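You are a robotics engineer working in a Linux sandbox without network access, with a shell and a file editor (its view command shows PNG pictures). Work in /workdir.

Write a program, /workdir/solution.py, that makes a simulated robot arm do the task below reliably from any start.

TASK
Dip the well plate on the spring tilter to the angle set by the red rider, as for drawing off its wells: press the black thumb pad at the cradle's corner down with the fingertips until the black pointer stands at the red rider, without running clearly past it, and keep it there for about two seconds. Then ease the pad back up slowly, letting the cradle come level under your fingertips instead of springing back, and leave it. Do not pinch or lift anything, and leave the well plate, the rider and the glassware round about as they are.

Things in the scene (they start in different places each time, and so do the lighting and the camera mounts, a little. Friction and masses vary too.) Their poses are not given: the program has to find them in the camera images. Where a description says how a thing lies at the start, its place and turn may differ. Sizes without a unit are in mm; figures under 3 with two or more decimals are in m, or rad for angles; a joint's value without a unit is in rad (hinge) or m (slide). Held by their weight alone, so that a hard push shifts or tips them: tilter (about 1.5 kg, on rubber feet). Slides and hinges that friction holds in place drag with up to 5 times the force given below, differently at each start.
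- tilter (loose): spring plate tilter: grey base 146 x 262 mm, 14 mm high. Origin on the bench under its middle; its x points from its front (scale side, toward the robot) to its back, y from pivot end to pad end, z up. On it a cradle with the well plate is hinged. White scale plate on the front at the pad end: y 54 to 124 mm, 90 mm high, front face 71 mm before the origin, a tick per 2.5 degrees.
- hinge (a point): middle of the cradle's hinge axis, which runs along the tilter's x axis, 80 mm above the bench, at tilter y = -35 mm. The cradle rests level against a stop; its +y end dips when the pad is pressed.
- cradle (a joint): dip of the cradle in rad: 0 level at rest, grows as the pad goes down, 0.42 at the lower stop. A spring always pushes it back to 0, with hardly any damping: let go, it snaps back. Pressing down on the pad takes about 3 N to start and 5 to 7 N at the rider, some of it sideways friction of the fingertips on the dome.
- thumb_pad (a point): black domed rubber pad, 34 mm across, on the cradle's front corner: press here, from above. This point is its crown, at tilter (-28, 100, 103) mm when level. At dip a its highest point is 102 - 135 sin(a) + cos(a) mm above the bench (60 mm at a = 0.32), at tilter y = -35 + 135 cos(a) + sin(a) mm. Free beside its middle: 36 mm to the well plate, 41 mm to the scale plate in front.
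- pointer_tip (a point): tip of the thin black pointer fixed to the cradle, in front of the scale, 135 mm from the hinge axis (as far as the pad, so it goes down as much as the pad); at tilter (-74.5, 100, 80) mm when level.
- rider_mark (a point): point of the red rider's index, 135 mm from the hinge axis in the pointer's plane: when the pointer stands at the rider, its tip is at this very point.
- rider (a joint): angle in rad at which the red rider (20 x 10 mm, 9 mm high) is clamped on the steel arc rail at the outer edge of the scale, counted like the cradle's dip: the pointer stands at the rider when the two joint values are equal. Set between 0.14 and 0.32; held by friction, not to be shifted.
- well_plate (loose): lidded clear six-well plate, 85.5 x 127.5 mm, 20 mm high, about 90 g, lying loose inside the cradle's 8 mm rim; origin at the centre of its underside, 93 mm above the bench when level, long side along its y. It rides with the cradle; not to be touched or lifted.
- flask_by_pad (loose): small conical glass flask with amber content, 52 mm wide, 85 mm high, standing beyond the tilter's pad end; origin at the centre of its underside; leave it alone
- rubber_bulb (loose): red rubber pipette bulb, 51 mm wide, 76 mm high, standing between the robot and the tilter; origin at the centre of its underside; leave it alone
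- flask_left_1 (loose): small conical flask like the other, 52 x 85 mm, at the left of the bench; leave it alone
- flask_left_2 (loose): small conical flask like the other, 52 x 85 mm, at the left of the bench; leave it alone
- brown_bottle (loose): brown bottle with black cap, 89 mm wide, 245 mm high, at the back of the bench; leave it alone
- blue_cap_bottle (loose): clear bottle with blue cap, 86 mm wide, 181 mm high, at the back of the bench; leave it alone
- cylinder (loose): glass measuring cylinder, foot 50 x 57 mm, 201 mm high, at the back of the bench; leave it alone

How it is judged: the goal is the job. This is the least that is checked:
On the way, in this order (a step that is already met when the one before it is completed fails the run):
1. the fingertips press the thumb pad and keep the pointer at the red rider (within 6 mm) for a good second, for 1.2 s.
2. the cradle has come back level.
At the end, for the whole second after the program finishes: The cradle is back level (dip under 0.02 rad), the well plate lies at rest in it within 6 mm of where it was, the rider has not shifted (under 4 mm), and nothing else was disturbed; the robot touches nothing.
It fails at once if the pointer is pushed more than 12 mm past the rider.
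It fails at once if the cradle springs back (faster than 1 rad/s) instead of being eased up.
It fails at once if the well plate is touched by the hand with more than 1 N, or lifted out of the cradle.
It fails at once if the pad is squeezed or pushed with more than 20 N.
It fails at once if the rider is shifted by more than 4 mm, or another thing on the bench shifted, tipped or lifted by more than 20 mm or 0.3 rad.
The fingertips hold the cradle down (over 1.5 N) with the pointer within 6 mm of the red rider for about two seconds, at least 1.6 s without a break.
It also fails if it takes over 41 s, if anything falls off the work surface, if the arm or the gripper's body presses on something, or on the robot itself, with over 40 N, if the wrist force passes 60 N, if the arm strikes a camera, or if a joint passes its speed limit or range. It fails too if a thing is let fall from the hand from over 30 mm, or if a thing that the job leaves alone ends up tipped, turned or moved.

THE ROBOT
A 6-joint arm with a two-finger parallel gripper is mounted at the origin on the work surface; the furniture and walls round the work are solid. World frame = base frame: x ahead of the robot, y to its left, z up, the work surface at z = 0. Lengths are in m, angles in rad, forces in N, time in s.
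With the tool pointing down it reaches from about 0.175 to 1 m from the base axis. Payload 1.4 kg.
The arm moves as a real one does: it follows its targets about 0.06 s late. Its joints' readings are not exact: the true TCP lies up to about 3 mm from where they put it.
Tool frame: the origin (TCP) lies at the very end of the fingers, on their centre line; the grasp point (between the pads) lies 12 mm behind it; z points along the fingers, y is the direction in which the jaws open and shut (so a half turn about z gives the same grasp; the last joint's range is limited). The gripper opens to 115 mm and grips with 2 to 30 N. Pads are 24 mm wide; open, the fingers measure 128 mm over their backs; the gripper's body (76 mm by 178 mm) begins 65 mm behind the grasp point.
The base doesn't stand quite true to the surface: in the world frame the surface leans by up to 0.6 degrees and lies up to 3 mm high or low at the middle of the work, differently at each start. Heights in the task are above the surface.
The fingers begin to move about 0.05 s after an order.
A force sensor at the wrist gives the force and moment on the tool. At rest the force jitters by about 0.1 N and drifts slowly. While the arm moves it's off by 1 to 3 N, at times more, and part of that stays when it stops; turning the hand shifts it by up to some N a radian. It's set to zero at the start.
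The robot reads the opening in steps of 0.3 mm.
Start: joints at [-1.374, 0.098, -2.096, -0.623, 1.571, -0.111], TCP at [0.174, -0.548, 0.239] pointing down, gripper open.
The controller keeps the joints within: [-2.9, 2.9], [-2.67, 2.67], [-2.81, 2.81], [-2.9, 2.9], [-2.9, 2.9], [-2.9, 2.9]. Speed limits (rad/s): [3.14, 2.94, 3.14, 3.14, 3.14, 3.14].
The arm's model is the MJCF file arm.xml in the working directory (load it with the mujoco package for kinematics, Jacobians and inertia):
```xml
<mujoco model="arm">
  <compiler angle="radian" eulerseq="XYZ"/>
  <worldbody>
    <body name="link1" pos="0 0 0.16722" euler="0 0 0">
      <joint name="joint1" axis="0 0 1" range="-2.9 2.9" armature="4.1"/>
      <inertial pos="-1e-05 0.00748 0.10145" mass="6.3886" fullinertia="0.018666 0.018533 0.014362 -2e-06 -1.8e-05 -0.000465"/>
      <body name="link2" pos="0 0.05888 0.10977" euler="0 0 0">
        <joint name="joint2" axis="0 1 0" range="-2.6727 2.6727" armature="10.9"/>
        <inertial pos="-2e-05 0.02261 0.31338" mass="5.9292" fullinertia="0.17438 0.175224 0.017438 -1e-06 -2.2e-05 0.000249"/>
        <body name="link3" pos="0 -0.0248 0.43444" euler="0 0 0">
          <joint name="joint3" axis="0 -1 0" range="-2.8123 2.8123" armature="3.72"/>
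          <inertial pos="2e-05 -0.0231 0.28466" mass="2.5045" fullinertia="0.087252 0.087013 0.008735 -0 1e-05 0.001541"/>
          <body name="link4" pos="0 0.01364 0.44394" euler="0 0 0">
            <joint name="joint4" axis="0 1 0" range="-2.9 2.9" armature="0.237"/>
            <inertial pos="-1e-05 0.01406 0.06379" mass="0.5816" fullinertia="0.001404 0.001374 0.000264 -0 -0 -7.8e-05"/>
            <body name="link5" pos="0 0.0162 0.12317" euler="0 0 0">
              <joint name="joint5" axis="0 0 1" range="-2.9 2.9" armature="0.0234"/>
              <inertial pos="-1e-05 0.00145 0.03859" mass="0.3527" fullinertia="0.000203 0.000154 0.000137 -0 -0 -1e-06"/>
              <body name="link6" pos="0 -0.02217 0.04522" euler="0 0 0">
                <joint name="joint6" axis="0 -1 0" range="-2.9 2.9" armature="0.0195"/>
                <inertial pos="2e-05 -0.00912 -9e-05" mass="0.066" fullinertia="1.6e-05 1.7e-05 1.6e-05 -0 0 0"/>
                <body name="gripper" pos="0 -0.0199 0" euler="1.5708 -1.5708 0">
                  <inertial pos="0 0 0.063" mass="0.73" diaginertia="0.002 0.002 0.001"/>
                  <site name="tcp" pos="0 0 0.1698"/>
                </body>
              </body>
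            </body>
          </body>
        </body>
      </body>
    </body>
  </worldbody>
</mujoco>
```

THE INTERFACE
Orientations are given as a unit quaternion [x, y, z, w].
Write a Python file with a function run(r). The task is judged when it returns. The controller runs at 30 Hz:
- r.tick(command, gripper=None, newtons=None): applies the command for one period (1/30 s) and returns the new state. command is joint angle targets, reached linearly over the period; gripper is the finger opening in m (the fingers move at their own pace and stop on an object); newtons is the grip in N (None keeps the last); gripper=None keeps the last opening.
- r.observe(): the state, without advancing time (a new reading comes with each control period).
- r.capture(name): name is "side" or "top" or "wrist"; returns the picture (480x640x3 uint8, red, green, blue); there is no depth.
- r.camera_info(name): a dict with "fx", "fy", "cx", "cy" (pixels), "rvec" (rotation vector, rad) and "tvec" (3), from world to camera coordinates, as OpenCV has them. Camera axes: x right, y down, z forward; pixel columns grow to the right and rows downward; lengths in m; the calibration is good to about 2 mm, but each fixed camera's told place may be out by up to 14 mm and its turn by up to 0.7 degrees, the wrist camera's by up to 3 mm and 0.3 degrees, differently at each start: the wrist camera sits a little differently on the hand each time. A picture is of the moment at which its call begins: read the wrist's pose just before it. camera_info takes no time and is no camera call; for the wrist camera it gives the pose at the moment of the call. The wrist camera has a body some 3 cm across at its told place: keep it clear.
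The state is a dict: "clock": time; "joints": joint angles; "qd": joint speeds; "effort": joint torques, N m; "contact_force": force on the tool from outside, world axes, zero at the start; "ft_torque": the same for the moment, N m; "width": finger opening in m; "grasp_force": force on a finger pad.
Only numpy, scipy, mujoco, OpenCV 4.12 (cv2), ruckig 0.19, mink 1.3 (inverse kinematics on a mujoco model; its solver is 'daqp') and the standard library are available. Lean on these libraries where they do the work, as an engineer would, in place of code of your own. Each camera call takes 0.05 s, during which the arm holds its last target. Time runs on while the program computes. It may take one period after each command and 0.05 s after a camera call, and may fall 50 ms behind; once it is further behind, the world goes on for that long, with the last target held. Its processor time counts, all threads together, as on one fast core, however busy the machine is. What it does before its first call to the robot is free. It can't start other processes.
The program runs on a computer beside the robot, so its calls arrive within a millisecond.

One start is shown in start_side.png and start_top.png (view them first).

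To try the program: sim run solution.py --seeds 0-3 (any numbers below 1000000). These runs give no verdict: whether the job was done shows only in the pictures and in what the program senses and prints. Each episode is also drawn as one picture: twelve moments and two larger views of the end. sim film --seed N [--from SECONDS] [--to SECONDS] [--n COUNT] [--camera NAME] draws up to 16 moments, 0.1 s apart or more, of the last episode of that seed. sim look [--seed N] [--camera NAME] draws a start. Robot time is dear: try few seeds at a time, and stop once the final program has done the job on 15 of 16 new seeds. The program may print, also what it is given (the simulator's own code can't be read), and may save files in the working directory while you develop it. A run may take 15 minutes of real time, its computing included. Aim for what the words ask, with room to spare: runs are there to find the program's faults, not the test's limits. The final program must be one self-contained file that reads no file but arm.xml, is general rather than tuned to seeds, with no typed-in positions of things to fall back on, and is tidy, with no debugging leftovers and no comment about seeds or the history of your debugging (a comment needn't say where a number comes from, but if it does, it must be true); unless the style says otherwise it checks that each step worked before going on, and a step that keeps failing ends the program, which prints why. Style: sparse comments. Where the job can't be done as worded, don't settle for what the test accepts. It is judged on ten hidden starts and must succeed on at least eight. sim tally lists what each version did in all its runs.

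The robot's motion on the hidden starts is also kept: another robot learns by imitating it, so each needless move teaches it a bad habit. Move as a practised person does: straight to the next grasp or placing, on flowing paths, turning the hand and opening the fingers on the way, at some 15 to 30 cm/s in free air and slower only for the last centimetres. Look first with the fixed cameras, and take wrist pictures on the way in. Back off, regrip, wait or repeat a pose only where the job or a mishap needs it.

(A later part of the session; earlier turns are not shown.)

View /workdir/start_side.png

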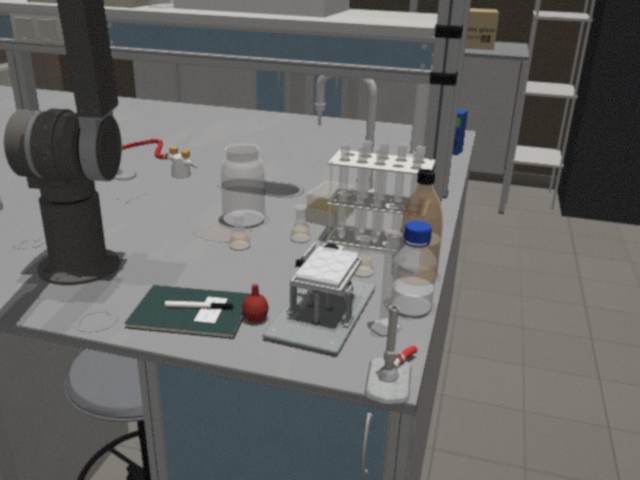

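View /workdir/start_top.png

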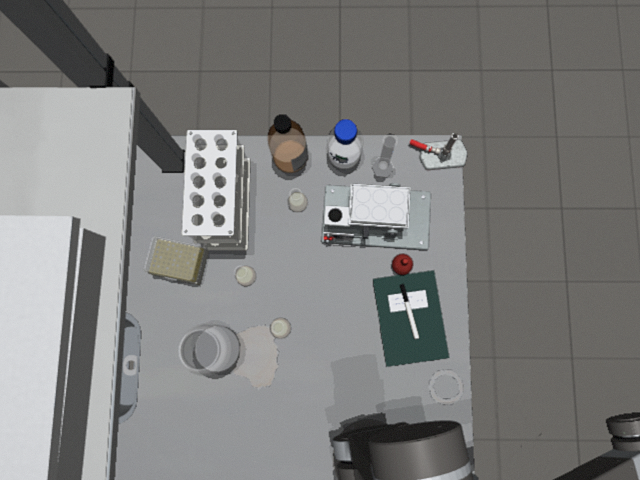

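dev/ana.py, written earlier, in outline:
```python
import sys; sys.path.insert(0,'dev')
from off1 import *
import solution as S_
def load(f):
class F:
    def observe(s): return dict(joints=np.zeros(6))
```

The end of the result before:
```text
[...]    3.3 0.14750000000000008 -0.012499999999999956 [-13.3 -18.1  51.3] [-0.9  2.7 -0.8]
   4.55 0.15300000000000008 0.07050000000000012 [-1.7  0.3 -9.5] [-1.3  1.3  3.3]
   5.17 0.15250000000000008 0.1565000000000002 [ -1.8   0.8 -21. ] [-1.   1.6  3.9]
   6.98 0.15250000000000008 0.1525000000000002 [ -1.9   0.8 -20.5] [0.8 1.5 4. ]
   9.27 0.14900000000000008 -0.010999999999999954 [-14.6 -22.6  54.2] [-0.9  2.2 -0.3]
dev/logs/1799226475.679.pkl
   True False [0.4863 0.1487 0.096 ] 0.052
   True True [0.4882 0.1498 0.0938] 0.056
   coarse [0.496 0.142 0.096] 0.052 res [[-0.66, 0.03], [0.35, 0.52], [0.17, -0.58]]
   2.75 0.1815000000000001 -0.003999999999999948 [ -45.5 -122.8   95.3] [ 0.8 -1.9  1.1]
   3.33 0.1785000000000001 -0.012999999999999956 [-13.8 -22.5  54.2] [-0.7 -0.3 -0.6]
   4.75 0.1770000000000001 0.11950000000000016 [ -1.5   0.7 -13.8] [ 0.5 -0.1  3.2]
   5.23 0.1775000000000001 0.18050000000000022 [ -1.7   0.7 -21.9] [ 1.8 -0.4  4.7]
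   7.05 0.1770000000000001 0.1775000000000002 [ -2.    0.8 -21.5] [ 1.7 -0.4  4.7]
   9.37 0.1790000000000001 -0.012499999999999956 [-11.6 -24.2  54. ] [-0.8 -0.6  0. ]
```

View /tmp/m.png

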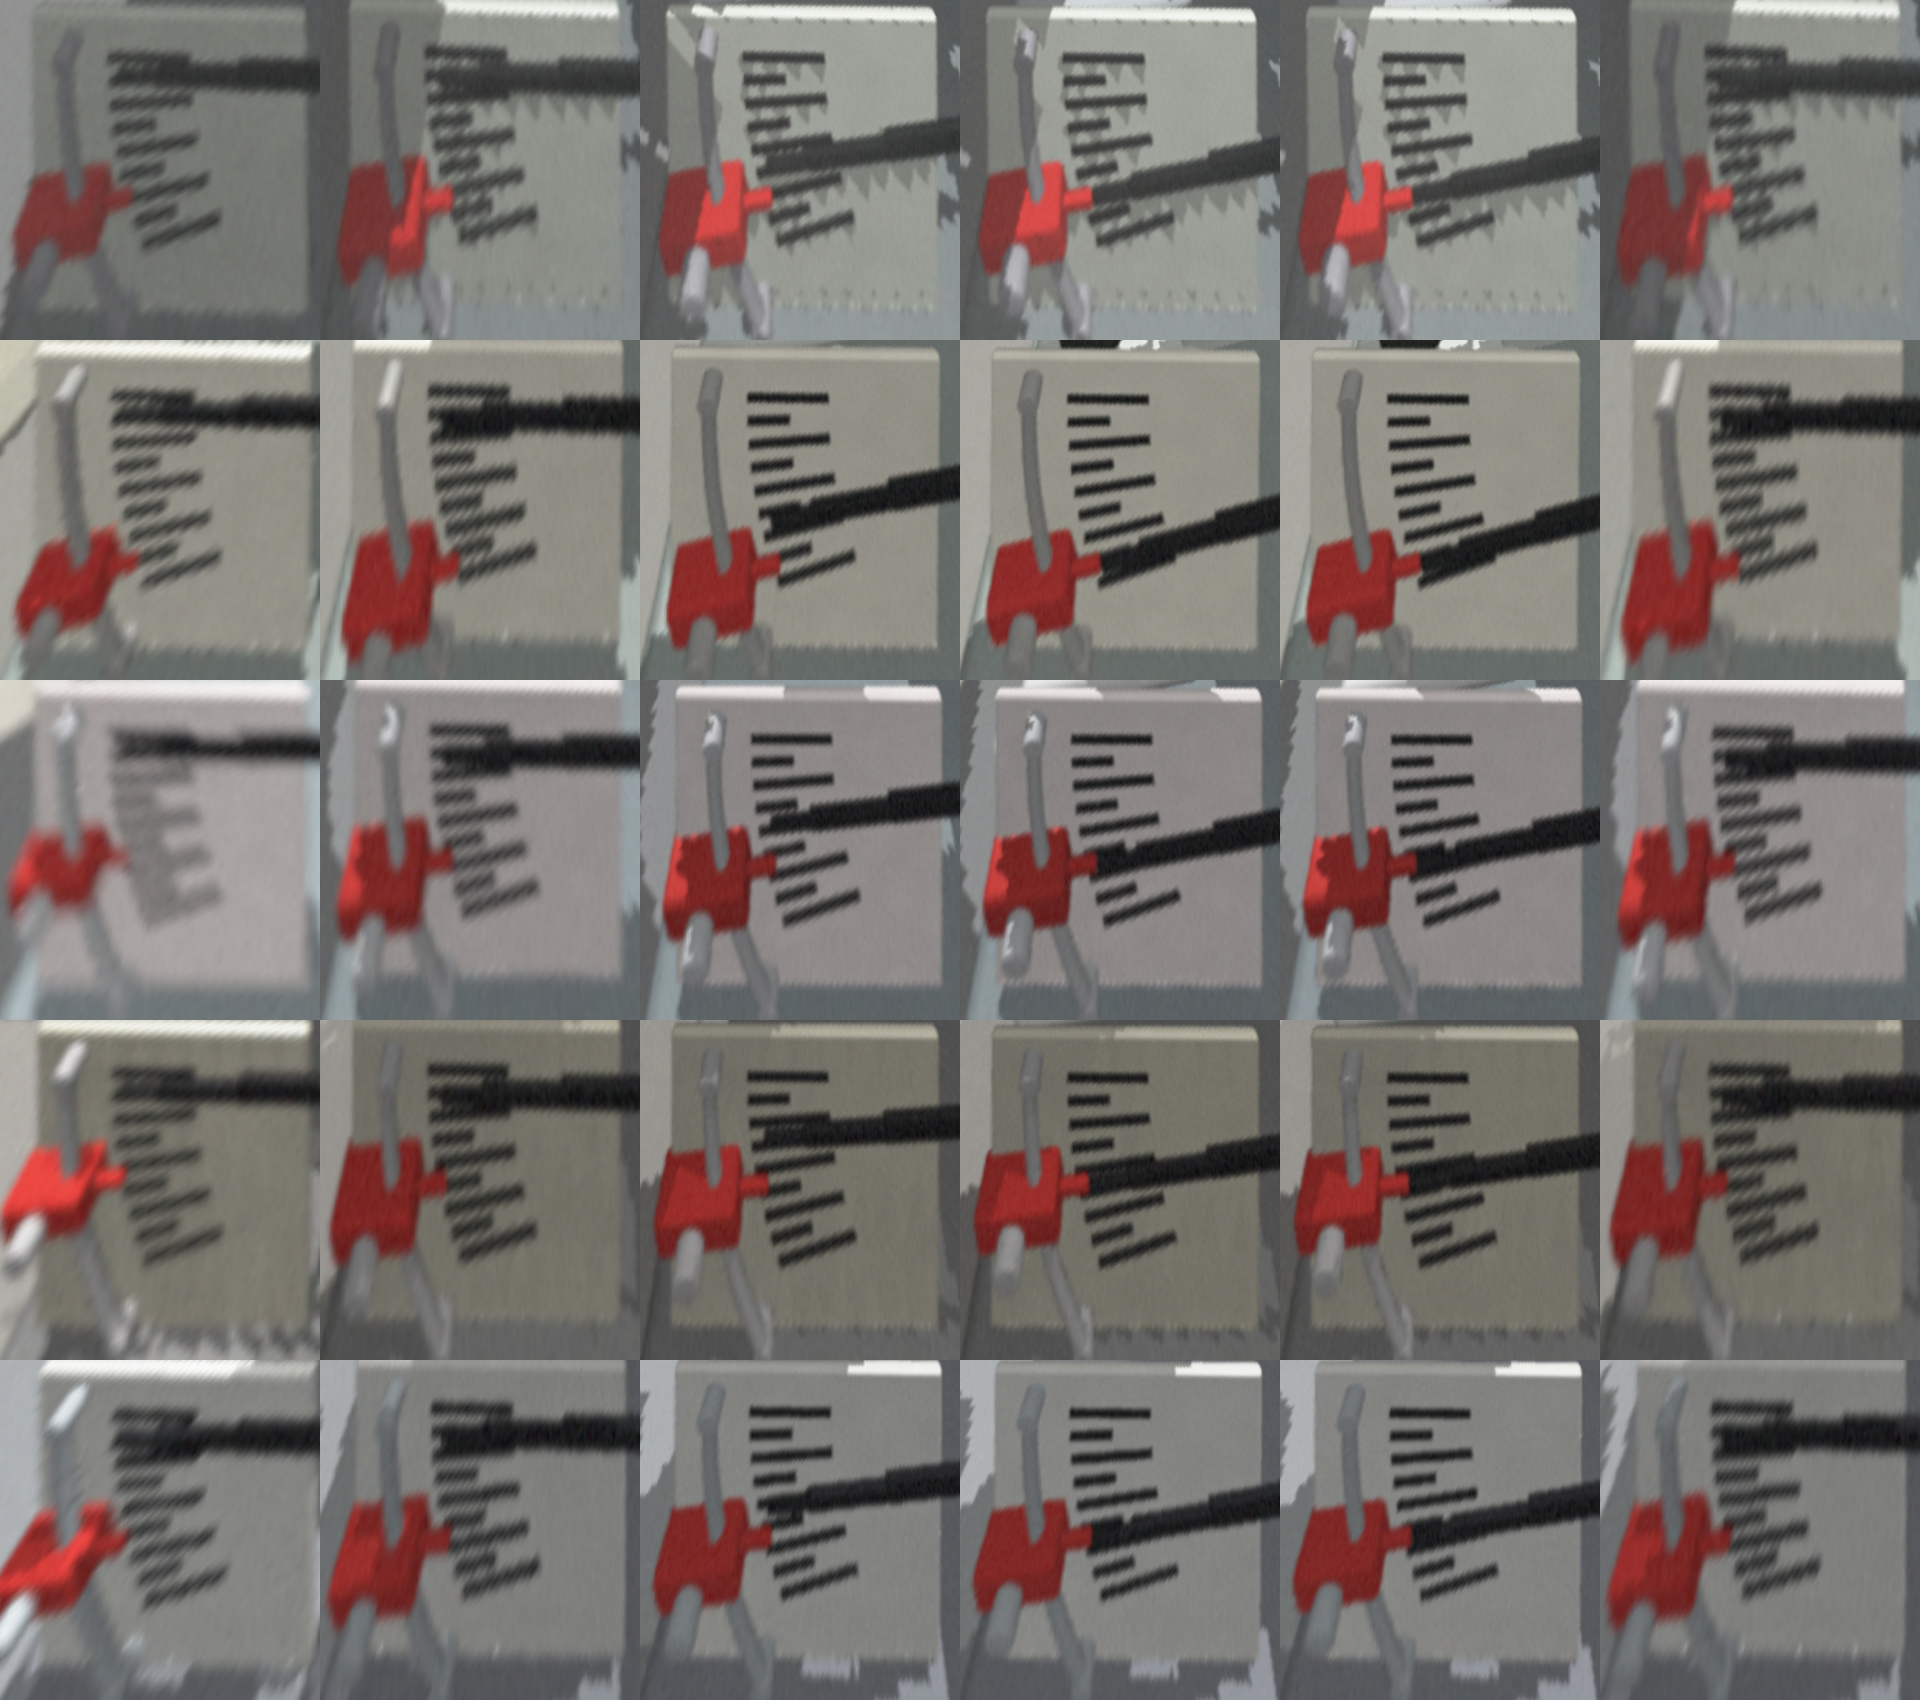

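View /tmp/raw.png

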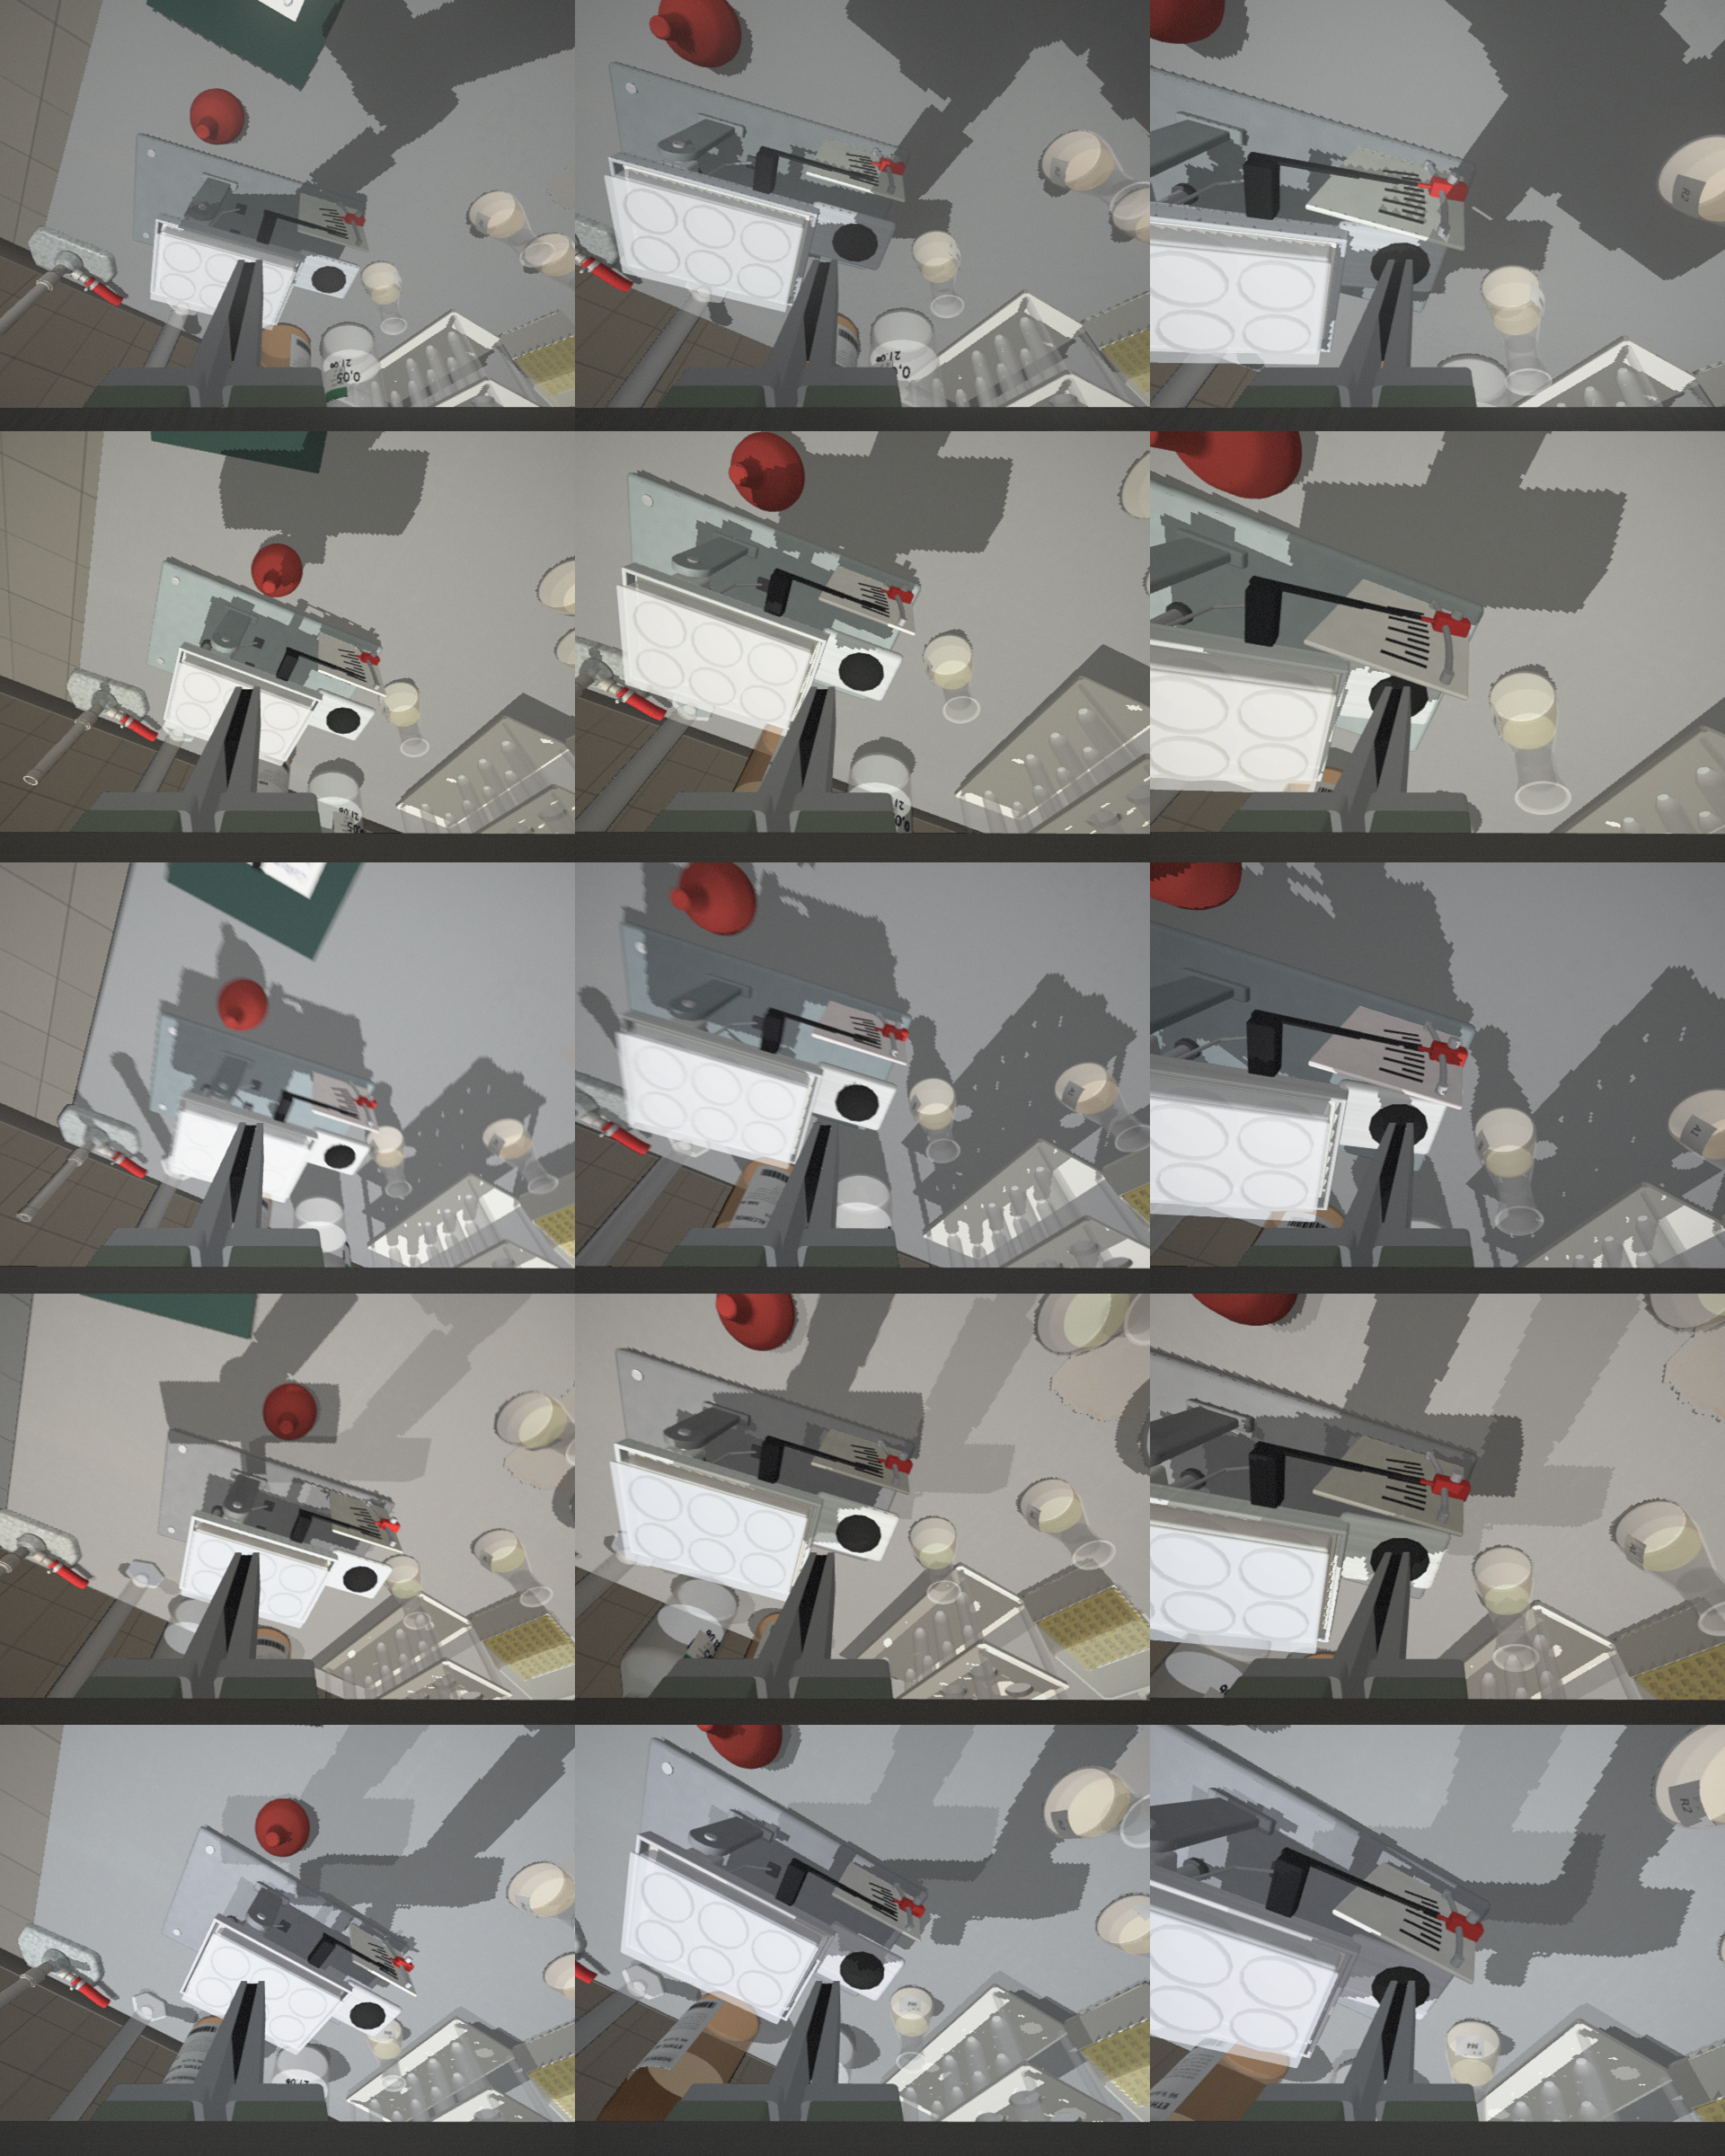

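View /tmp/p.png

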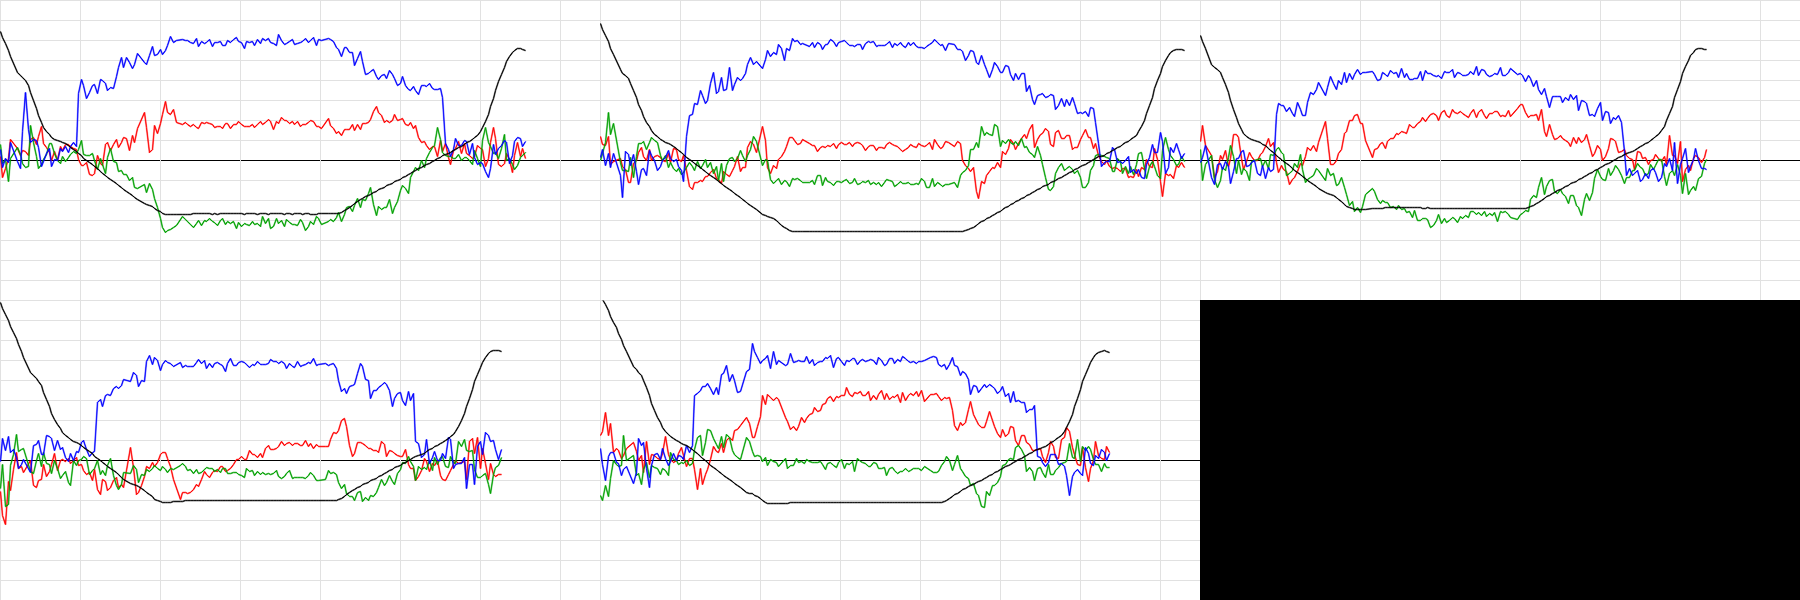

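```bash
cd /workdir; cat > dev/margin.py <<'E'
import sys; sys.path.insert(0,'dev')
from ana import *
def trace(fn,names,*a):
    out={}
    def tr(frame,ev,arg):
        if frame.f_code is not fn.__code__: return None
        if ev=='return': out.update(frame.f_locals)
        return tr
    sys.settrace(tr); r=fn(*a); sys.settrace(None); return r,out
for f in sorted(glob.glob('dev/old/*')+glob.glob('dev/logs/*')):
    ticks,pics=load(f); pose,W=replay(pics,False); Vs=[V(c,im) for n,c,im,st in W]; s=f[-12:]
    for v in Vs[:2]:
        r,o=trace(find_pad,0,v,pose); s+=f" | pad {o['light']/o['dark']:.1f} n{(abs(o['fit'].fun)<.001).sum()} R{o['fit'].x[2]*1e3:.1f}"
    for v in (Vs[1],Vs[-1]):
        r,o=trace(find_scale,0,v,pose); sc=o['score'].copy(); b=sc.max(); cv2.circle(sc,(int(o['j']),int(o['i'])),9,0,-1); s+=f" | tick {b:.2f}/{sc.max():.2f}"
    s+=' | ptr'
    for v in Vs[2:]:
        r,o=trace(read_pointer,0,v,pose); s+=f" {o['light']/o['dark']:.1f}"
    r,o=trace(read_rider,0,Vs[-2],pose); s+=f" | red {o['red'].max():.2f} tip {o['radii'][o['tip']]*1e3:.1f}"
    print(s)
E
python dev/margin.py; sim film --seed 14 --from 2.9 --to 5.5 --n 6 --camera top
```

```text
6462.730.pkl | pad 3.0 n48 R17.2 | pad 2.3 n48 R17.2 | tick 0.85/0.69 | tick 0.84/0.67 | ptr 2.7 2.7 2.7 2.6 | red 0.60 tip 135.0
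6463.104.pkl | pad 4.7 n48 R17.1 | pad 4.8 n48 R17.0 | tick 0.90/0.75 | tick 0.90/0.76 | ptr 6.1 5.9 6.0 5.8 | red 0.63 tip 134.5
6469.814.pkl | pad 5.3 n48 R16.2 | pad 5.6 n48 R16.7 | tick 0.88/0.72 | tick 0.91/0.76 | ptr 5.9 5.6 6.2 5.4 | red 0.61 tip 133.2
6470.568.pkl | pad 4.9 n48 R16.8 | pad 5.4 n48 R16.9 | tick 0.91/0.74 | tick 0.90/0.76 | ptr 5.2 5.6 5.4 4.4 | red 0.64 tip 134.2
6475.679.pkl | pad 4.4 n48 R17.1 | pad 4.8 n47 R17.4 | tick 0.88/0.75 | tick 0.88/0.73 | ptr 5.5 5.4 5.2 5.3 | red 0.62 tip 134.0
6209.589.pkl | pad 3.2 n48 R17.1 | pad 3.4 n48 R17.1 | tick 0.88/0.73 | tick 0.85/0.71 | ptr 3.4 3.4 3.5 3.1 | red 0.54 tip 135.5
6209.696.pkl | pad 4.9 n48 R17.1 | pad 4.9 n48 R17.1 | tick 0.85/0.68 | tick 0.85/0.72 | ptr 5.2 5.5 5.5 4.9 | red 0.61 tip 134.8
6355.692.pkl | pad 2.7 n48 R17.1 | pad 3.5 n47 R17.3 | tick 0.83/0.71 | tick 0.84/0.70 | ptr 3.1 3.2 3.2 3.2 | red 0.60 tip 134.5
6357.192.pkl | pad 5.2 n47 R17.2 | pad 5.2 n48 R17.1 | tick 0.89/0.74 | tick 0.88/0.73 | ptr 5.2 4.9 5.2 4.3 | red 0.65 tip 134.5
6357.955.pkl | pad 5.2 n48 R17.1 | pad 5.7 n48 R17.1 | tick 0.85/0.73 | tick 0.81/0.70 | ptr 5.7 5.1 5.1 4.3 | red 0.63 tip 135.5
6364.333.pkl | pad 5.3 n48 R15.9 | pad 5.5 n48 R16.2 | tick 0.41/0.34 | tick 0.87/0.73 | ptr 5.6 5.8 5.4 5.5 5.5 | red 0.61 tip 134.0
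6370.657.pkl | pad 4.7 n48 R16.8 | pad 4.8 n46 R16.9 | tick 0.87/0.75 | tick 0.87/0.74 | ptr 5.3 5.4 5.2 5.0 | red 0.60 tip 133.8
6370.981.pkl | pad 4.8 n48 R17.0 | pad 5.0 n48 R17.0 | tick 0.83/0.67 | tick 0.84/0.69 | ptr 5.0 5.2 4.8 4.6 | red 0.62 tip 133.8
picture: /workdir/pics/part_0_14.png
```

View /workdir/pics/part_0_14.png

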